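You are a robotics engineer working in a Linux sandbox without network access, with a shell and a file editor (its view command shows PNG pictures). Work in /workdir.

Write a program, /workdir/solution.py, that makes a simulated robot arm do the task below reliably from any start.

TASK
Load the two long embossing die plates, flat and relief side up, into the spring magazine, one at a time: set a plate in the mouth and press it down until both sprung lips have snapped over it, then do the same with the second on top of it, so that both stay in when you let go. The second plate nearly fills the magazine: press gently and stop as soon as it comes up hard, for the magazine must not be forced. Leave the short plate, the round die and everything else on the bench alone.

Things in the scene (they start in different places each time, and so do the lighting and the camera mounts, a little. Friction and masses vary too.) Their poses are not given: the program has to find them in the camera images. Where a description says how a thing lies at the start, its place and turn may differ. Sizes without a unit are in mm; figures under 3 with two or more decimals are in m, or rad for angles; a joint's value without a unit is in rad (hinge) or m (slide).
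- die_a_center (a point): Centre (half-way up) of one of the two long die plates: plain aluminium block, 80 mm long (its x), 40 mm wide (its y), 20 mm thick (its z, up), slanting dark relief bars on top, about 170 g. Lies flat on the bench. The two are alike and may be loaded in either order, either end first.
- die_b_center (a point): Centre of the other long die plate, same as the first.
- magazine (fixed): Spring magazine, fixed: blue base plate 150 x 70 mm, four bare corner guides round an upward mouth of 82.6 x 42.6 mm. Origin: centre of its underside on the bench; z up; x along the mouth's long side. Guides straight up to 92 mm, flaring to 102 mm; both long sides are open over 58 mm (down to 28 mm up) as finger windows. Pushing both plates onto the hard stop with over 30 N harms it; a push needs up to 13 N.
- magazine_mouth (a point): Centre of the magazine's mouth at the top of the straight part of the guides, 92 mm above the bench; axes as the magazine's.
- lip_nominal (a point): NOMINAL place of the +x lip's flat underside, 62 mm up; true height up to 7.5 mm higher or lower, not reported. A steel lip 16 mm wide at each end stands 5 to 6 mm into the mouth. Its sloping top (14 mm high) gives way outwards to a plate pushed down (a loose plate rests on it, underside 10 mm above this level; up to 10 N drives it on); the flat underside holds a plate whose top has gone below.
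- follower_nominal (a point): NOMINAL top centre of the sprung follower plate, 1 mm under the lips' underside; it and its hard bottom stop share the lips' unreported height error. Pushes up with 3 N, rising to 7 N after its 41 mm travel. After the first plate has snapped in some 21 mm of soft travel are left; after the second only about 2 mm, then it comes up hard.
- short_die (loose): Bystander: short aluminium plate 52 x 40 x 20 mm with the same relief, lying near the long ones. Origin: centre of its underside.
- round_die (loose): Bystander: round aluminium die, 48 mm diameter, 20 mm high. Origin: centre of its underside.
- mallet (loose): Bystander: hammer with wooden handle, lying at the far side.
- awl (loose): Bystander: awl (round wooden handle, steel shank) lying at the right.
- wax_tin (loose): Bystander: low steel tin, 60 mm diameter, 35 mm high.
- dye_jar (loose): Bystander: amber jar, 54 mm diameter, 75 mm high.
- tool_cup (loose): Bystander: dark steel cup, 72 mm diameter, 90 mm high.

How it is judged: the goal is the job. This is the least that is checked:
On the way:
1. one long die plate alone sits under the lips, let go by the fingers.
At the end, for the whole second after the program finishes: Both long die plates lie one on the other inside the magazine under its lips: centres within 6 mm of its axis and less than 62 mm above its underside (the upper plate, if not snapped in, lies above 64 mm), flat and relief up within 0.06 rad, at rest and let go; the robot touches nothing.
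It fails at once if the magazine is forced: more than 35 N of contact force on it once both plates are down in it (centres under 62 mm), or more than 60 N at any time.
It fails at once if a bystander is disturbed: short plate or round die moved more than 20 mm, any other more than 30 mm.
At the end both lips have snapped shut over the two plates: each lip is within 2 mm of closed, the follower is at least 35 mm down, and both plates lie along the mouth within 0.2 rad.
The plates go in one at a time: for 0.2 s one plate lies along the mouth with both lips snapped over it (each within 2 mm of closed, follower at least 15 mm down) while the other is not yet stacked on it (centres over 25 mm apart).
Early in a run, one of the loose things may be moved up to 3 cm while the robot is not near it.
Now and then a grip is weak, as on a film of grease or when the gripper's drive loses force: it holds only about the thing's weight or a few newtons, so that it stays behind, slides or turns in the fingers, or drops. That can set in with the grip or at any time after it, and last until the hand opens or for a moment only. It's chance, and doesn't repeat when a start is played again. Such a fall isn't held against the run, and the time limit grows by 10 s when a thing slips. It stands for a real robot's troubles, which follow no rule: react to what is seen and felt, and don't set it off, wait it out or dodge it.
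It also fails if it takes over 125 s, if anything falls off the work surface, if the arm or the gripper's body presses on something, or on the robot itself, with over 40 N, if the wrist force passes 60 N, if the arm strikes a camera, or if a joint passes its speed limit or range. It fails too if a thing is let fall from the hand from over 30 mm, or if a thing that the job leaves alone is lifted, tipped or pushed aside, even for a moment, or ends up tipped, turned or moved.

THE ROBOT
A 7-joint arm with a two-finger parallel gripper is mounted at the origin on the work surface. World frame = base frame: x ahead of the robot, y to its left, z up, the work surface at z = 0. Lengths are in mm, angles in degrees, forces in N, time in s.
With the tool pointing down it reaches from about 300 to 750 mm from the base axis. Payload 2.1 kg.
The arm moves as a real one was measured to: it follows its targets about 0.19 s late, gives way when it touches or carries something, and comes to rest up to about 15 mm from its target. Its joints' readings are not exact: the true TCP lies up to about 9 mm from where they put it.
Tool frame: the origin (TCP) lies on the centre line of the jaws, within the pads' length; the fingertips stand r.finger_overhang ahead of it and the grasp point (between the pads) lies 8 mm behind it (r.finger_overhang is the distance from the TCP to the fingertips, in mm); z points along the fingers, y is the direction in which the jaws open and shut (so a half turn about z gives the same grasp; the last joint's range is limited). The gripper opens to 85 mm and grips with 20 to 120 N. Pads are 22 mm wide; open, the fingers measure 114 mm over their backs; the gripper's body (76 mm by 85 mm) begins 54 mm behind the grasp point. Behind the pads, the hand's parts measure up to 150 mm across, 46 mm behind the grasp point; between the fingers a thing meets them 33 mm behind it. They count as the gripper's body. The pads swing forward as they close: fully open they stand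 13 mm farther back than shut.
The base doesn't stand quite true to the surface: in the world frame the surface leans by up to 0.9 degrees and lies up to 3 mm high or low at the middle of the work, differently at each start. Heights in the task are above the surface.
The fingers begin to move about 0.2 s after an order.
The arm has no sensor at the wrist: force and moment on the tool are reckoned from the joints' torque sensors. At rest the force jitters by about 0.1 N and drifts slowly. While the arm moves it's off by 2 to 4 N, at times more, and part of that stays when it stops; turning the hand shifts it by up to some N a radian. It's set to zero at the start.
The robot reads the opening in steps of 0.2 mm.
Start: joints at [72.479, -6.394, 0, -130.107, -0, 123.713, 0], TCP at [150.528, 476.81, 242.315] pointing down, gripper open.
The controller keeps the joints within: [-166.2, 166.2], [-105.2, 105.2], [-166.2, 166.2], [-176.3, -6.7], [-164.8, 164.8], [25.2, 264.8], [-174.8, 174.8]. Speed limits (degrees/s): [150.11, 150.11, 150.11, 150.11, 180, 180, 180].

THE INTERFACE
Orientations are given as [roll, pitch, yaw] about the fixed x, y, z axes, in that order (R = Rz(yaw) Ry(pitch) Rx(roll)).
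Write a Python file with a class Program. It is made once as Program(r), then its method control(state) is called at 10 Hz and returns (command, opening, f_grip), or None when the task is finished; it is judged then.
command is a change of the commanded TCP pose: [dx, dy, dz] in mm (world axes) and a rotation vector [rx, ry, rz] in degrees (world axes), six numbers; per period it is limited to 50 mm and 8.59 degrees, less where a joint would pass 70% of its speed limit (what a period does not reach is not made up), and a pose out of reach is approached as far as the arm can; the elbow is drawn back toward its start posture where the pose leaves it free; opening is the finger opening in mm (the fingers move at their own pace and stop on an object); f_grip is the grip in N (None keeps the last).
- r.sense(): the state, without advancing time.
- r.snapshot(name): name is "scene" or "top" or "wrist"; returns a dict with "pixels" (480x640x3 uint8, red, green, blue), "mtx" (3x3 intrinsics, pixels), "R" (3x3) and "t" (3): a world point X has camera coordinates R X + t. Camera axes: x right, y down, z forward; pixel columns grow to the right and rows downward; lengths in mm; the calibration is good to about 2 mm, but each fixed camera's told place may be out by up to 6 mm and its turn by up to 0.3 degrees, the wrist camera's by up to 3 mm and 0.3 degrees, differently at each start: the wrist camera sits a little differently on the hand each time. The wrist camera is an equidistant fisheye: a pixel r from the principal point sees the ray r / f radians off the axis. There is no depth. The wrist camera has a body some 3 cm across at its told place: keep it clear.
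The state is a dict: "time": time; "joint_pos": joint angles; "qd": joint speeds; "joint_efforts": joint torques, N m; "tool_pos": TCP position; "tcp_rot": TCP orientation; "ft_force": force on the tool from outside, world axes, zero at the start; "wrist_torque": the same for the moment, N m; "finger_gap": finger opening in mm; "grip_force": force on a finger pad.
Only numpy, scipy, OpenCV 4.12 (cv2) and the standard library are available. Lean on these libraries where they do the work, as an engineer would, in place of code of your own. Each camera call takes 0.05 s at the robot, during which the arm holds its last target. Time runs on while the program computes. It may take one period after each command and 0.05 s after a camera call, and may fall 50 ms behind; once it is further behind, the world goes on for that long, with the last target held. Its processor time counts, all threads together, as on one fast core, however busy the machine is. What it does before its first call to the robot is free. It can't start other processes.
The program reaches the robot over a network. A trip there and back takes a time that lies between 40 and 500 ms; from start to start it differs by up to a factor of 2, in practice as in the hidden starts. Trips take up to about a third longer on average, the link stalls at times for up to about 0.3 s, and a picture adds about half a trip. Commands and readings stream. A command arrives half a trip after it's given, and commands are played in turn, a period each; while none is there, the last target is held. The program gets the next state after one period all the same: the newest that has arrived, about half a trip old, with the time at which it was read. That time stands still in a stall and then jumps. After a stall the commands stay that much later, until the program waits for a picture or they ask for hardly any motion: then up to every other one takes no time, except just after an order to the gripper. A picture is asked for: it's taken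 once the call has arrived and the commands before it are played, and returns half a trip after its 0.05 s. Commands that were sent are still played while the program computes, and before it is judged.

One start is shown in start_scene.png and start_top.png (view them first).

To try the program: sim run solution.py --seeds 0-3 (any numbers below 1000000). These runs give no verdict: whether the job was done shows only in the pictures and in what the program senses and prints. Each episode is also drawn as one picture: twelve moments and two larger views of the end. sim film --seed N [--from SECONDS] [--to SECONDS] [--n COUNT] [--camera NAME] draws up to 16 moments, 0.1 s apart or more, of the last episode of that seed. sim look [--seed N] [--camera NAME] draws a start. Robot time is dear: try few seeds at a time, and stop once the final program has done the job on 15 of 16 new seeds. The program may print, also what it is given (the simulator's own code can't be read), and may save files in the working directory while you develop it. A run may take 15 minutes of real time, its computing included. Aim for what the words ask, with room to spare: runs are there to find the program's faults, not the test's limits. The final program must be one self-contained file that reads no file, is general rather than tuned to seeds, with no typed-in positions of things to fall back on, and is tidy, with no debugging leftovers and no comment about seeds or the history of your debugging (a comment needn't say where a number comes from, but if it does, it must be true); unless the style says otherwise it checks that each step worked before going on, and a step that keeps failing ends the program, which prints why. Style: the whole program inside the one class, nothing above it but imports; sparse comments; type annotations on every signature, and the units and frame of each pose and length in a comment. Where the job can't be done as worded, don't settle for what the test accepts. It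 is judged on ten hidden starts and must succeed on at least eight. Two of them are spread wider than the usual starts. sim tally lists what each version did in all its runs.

```bash
cd /workdir; ls -la; sim --help; nproc; python3 -c "import cv2,scipy,numpy;print(cv2.__version__,scipy.__version__,numpy.__version__)"
```

View /workdir/start_scene.png

View /workdir/start_top.png

```text
total 804
drwxr-xr-x  3 agent agent   4096 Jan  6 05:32 .
drwxr-xr-x 23 root  root    4096 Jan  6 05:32 ..
drwxr-xr-x  2 agent agent   4096 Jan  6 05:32 pics
-rw-r--r--  1 agent agent 409750 Jan  1  1970 start_scene.png
-rw-r--r--  1 agent agent 397101 Jan  1  1970 start_top.png
usage: sim [-h] {run,look,film,tally} ...

positional arguments:
  {run,look,film,tally}

options:
  -h, --help            show this help message and exit
4
4.12.0 1.16.1 2.3.5
```

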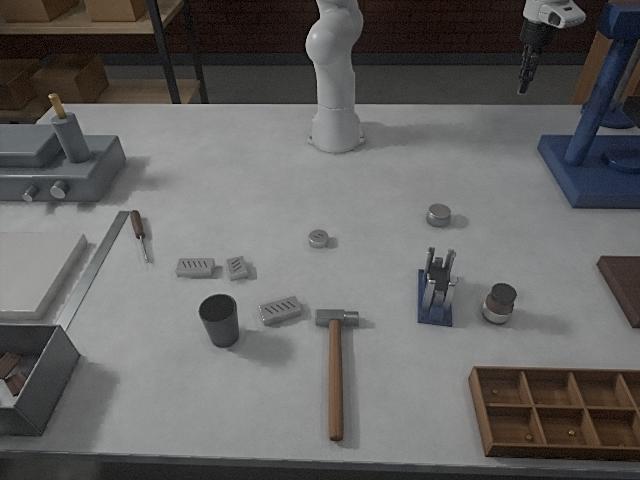

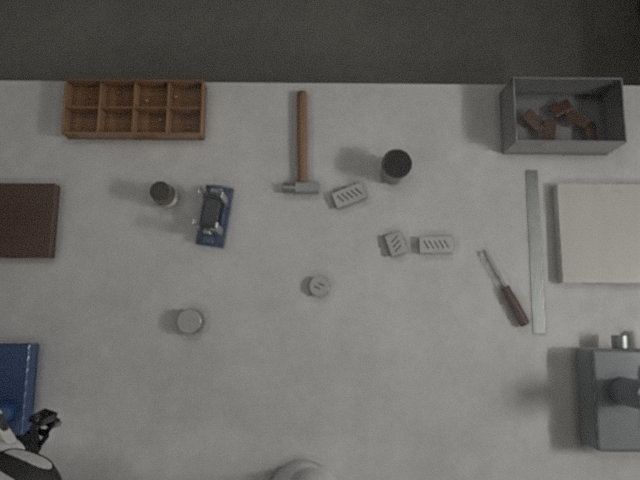

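```bash
cd /workdir; for c in run look film tally; do sim $c --help; done; for s in 1 2 3 4 5 6; do sim look --seed $s --camera top; done; sim look --seed 1 --camera wrist; ls pics
```

```text
usage: sim run [-h] [--seeds SEEDS] [--film] program

positional arguments:
  program

options:
  -h, --help     show this help message and exit
  --seeds SEEDS
  --film
usage: sim look [-h] [--seed SEED] [--camera CAMERA]

options:
  -h, --help       show this help message and exit
  --seed SEED
  --camera CAMERA
usage: sim film [-h] [--seed SEED] [--from START] [--to STOP] [--n N]
                [--camera CAMERA]

options:
  -h, --help       show this help message and exit
  --seed SEED
  --from START
  --to STOP
  --n N
  --camera CAMERA
usage: sim tally [-h] [program]

positional arguments:
  program

options:
  -h, --help  show this help message and exit
picture: /workdir/pics/look_1.png
picture: /workdir/pics/look_2.png
picture: /workdir/pics/look_3.png
picture: /workdir/pics/look_4.png
picture: /workdir/pics/look_5.png
picture: /workdir/pics/look_6.png
picture: /workdir/pics/look_7.png
look_1.png
look_2.png
look_3.png
look_4.png
look_5.png
look_6.png
look_7.png
```

```bash
cd /workdir; python3 -c "
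import cv2,numpy as np
im=[cv2.imread(f'pics/look_{i}.png') for i in range(1,7)]
print(im[0].shape)
cv2.imwrite('m.png',np.vstack([np.hstack(im[:3]),np.hstack(im[3:])]))"
```

View /workdir/m.png

View /workdir/pics/look_7.png

```text
(480, 640, 3)
```

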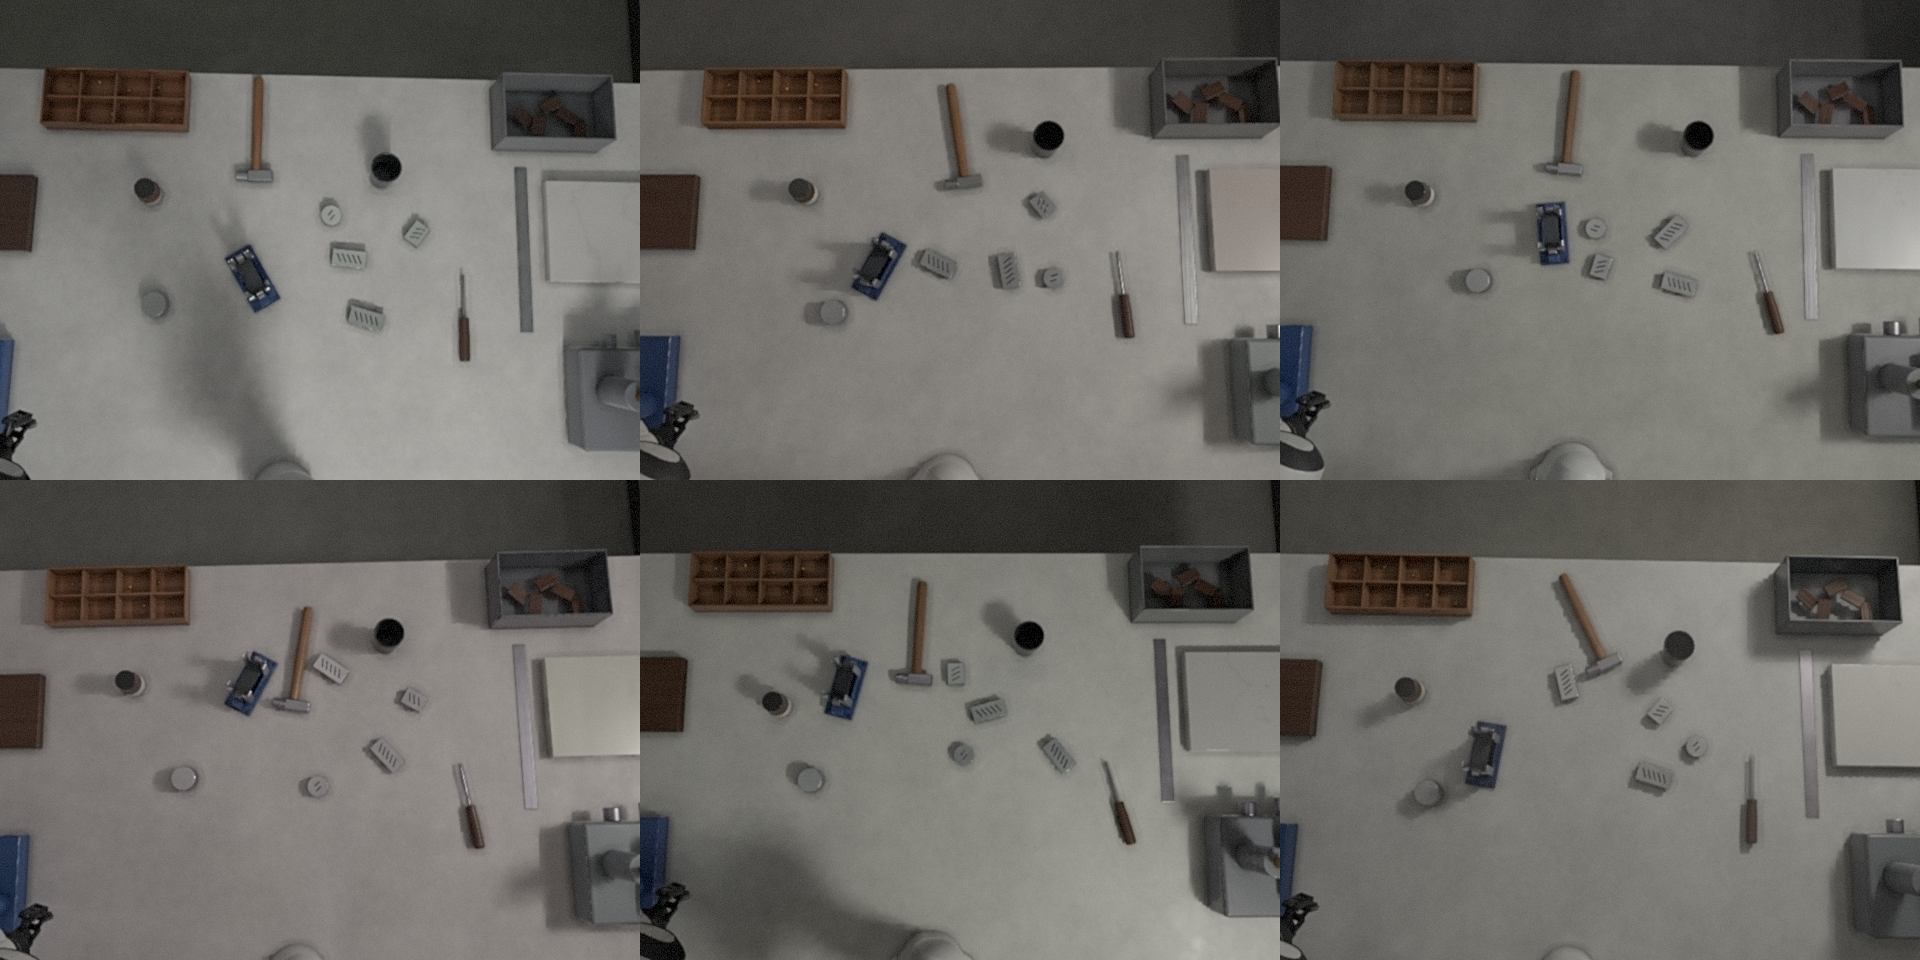

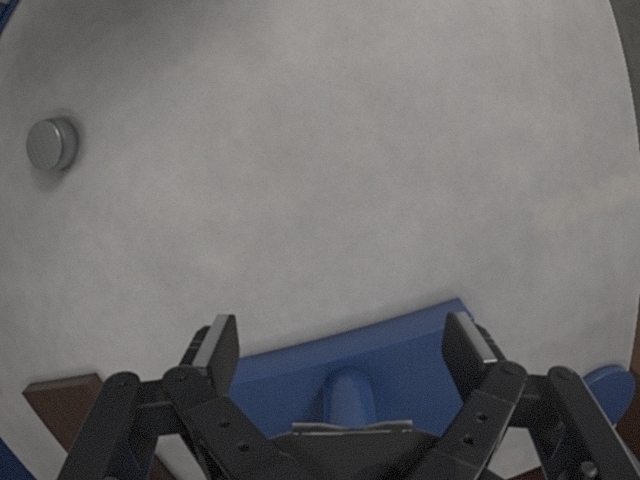

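```bash
cd /workdir; mkdir -p d; cat > p0.py <<'E'
import numpy as np, cv2, pickle, time
from scipy.spatial.transform import Rotation as Ro
class Program:
    def __init__(s,r):
        s.r=r; s.log=[]; s.shots=[]; s.g=s.run()
    def control(s,st):
        s.st=st; s.log.append((dict(st),getattr(s,'p',np.zeros(3)).copy()))
        try: return next(s.g)
        except StopIteration:
            pickle.dump((s.log,s.shots),open('/workdir/d/p0.pkl','wb')); return None
    def snap(s,n):
        t=s.r.sense()['time']
        im=s.r.snapshot(n); st=s.r.sense(); s.shots.append((n,im,st)); print(n,t,st['time']); return im
    def move(s,p,R,v=25,op=85):
        p=np.array(p,float)
        n=int(max(np.linalg.norm(p-s.p)/v,np.degrees((R*s.R.inv()).magnitude())/5,1)*1.5)+1
        p0=s.p.copy(); rv=(R*s.R.inv()).as_rotvec(degrees=True); u0=0
        for i in range(1,n+1):
            x=i/n;u=x*x*(3-2*x)
            d=(p-p0)*(u-u0); s.p=s.p+d
            yield np.r_[d,rv*(u-u0)],op,40
            u0=u
        s.R=R
    def wait(s,n,op=85):
        for i in range(n): yield np.zeros(6),op,40
    def run(s):
        print(s.st, s.r.finger_overhang,[a for a in dir(s.r) if a[0]!='_'])
        s.p=np.array(s.st['tool_pos'],float); s.R=Ro.from_euler('xyz',s.st['tcp_rot'],degrees=True)
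        for n in('top','scene','wrist'):
            im=s.snap(n); print(im['mtx'],im['R'],-im['R'].T@im['t'])
        im=s.shots[0][1]
        px=im['pixels'].astype(int)
        m=((px[...,2]-px[...,0])>20).astype(np.uint8); m[:,:100]=0;m[:,500:]=0
        m=cv2.morphologyEx(m,cv2.MORPH_OPEN,np.ones((2,2)))
        v,u=np.nonzero(m)
        def bp(u,v,z):
            d=(im['R'].T@np.linalg.inv(im['mtx'])@np.array([u,v,np.ones_like(u)])).T; C=-im['R'].T@im['t']
            return C+d*((z-C[2])/d[:,2])[:,None]
        P=bp(u,v,8); c,wh,a=cv2.minAreaRect(P[:,:2].astype(np.float32)); print(c,wh,a)
        if wh[0]<wh[1]: a+=90
        a=(a+90)%180-90
        R=lambda y:Ro.from_euler('xyz',[180,0,y],degrees=True)
        for z in (220,170,135):
            yield from s.move([c[0],c[1],z],R(a)); yield from s.wait(12); s.snap('wrist'); print(s.p,s.st['tool_pos'],s.st['tcp_rot'],s.st['ft_force'],s.st['joint_pos'])
        s.snap('scene');s.snap('top')
        yield from s.wait(12,40); s.snap('wrist')
        yield from s.wait(12,0); s.snap('wrist')
        for d in np.r_[np.ones(15),-np.ones(30),np.ones(15)]*0.7:
            s.p=s.p+[d,0,0]; yield np.r_[d,0,0,0,0,0],85,40
        for d in np.r_[np.ones(15),-np.ones(30),np.ones(15)]*0.7:
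            s.p=s.p+[0,d,0]; yield np.r_[0,d,0,0,0,0],85,40
        for d in np.r_[np.ones(30),-np.ones(30)]*0.7:
            s.p=s.p+[0,0,d]; yield np.r_[0,0,d,0,0,0],85,40
        yield from s.move([c[0],c[1],170],R(a))
        P=bp(np.array([349,366]),np.array([258,317]),20)
        for z,q,y in ((170,P[0],90),(90,P[0],90),(50,P[0],90),(90,P[1],75)):
            yield from s.move([q[0],q[1],z],R(y)); yield from s.wait(12); s.snap('wrist'); print(s.p,s.st['tool_pos'],s.st['tcp_rot'],s.st['ft_force'],s.st['joint_pos'])
E
time sim run p0.py --seeds 1
```

```text
seed 1: ran (45.45 s)
  peaks (forces smoothed over 0.04 s; joint_speed as a share of its limit): {'wrist_N': 1.39, 'joint_speed': 0.38}
  printed:
    {'time': 0.0, 'joint_pos': array([ 7.24792136e+01, -6.28719549e+00,  6.43317716e-05, -1.30134587e+02,
            8.31267290e-05,  1.23722802e+02, -1.21952900e-04]), 'qd': array([-0.16724532, -0.02285007,  0.20340979,  0.14910327,  0.1270739 ,
            0.11864036,  0.1058384 ]), 'joint_efforts': array([ -0.36737366, -26.77251589,  -0.43977576,  23.24312499,
             0.70709653,   2.4920843 ,   0.07906412]), 'tool_pos': array([150.43006797, 476.50303369, 241.18028919]), 'tcp_rot': array([-1.79999938e+02,  1.24589702e-01,  7.24793534e+01]), 'ft_force': array([0., 0., 0.]), 'wrist_torque': array([ 0.00332833, -0.00761508,  0.002253  ]), 'grip_force': 0.0, 'finger_gap': 85.491} 11.0 ['PlanningError', 'finger_overhang', 'sense', 'snapshot']
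    top 0.0 0.3667
    [[590.80928168   0.         317.67531292]
     [  0.         590.80928168 234.88252568]
     [  0.           0.           1.        ]] [[ 0.01447614 -0.99962746  0.02313821]
     [-0.98973894 -0.0176151  -0.1417975 ]
     [ 0.14215225 -0.02084811 -0.98962523]] [ 379.53564046  -31.447289   1386.43124542]
    scene 0.3667 0.9
    [[452.82207031   0.         318.7019172 ]
     [  0.         452.82207031 238.73024483]
     [  0.           0.           1.        ]] [[-0.10165513  0.99472885 -0.01344423]
     [ 0.70322416  0.06229303 -0.70823397]
     [-0.70366328 -0.08144992 -0.70584977]] [1275.50765423   22.32436948  760.17325862]
    wrist 0.9 1.45
    [[375.04072583   0.         323.51424917]
     [  0.         375.04072583 240.63982856]
     [  0.           0.           1.        ]] [[-9.53756131e-01  3.00581039e-01 -5.30057695e-04]
     [ 2.85070462e-01  9.05096778e-01  3.15491132e-01]
     [ 9.53104055e-02  3.00750497e-01 -9.48928377e-01]] [135.43923811 396.46101605 373.92247977]
    (456.9021911621094, 79.18142700195312) (110.84581756591797, 64.71711730957031) 31.10045051574707
    wrist 5.7583 6.325
    [456.90219116  79.181427   220.        ] [450.80101798  77.21045836 218.94718251] [179.67937594   0.68554697  30.66690371] [-2.27978236  0.33513637  1.15735103] [  26.38638964  -11.98062146  -16.12060817 -139.24108105   -4.81625743
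      127.08606771  -17.12761225]
    wrist 7.925 8.4667
    [456.90219116  79.181427   170.        ] [454.6557104   77.35970577 166.7499531 ] [179.61928364   1.11383686  30.67112872] [-2.23122859 -0.27981026  1.0466409 ] [  19.52867581   -5.75596301   -9.59259453 -141.52812237   -2.41119498
      134.91886297  -18.96710401]
    wrist 9.9667 10.525
    [456.90219116  79.181427   135.        ] [454.1520442   77.42398773 132.55382679] [179.64641722   1.04855416  30.69786292] [-1.84331226 -0.02519614  0.79188763] [  15.94692538   -1.83887986   -6.04274348 -143.15349046   -1.40797668
      140.46149262  -19.69978181]
    scene 10.525 11.05
    top 11.05 11.5917
    wrist 12.7833 13.325
    wrist 14.5417 15.1167
    wrist 36.4083 36.975
    [ 522.77498404 -133.91803979  170.        ] [ 520.99061832 -133.53675076  167.04828377] [179.42116236   0.58786261  89.45280161] [0.09218142 1.20872301 0.7308012 ] [  -5.80268025    5.3567515    -8.48785763 -128.23545823    0.49622606
      134.2344608  -104.04893502]
    wrist 38.675 39.225
    [ 522.77498404 -133.91803979   90.        ] [ 518.6541364  -133.36551471   84.0447652 ] [-178.70952055    0.23888818   89.57051153] [2.19911398e+00 3.88467674e-01 1.40593107e-03] [  -9.61799139   14.88558058   -4.59214915 -129.15108393    1.06179834
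      142.78831284 -104.48917044]
    wrist 40.725 41.3333
    [ 522.77498404 -133.91803979   50.        ] [ 517.6417314  -132.62280062   46.36812054] [-1.78813022e+02  9.68165786e-02  8.95726855e+01] [0.19021171 1.69461566 0.84597945] [ -11.33896044   19.41633839   -2.8256997  -129.51498073    1.06164154
      147.77390586 -104.48886042]
    wrist 43.4333 43.9833
    [ 387.36307532 -173.94425077   90.        ] [ 387.75048795 -172.06226112   87.0406551 ] [-178.82625295   -0.81637061   75.30045029] [ 0.17566157  0.40486055 -0.18481288] [ -18.36130895   -0.61871979   -5.76556239 -150.66111344    1.06173985
      148.74949513 -100.34857538]
seed 1 drawn, picture: /workdir/pics/film_1_1.png
1 run

real	0m30.217s
user	0m0.023s
sys	0m0.004s
```

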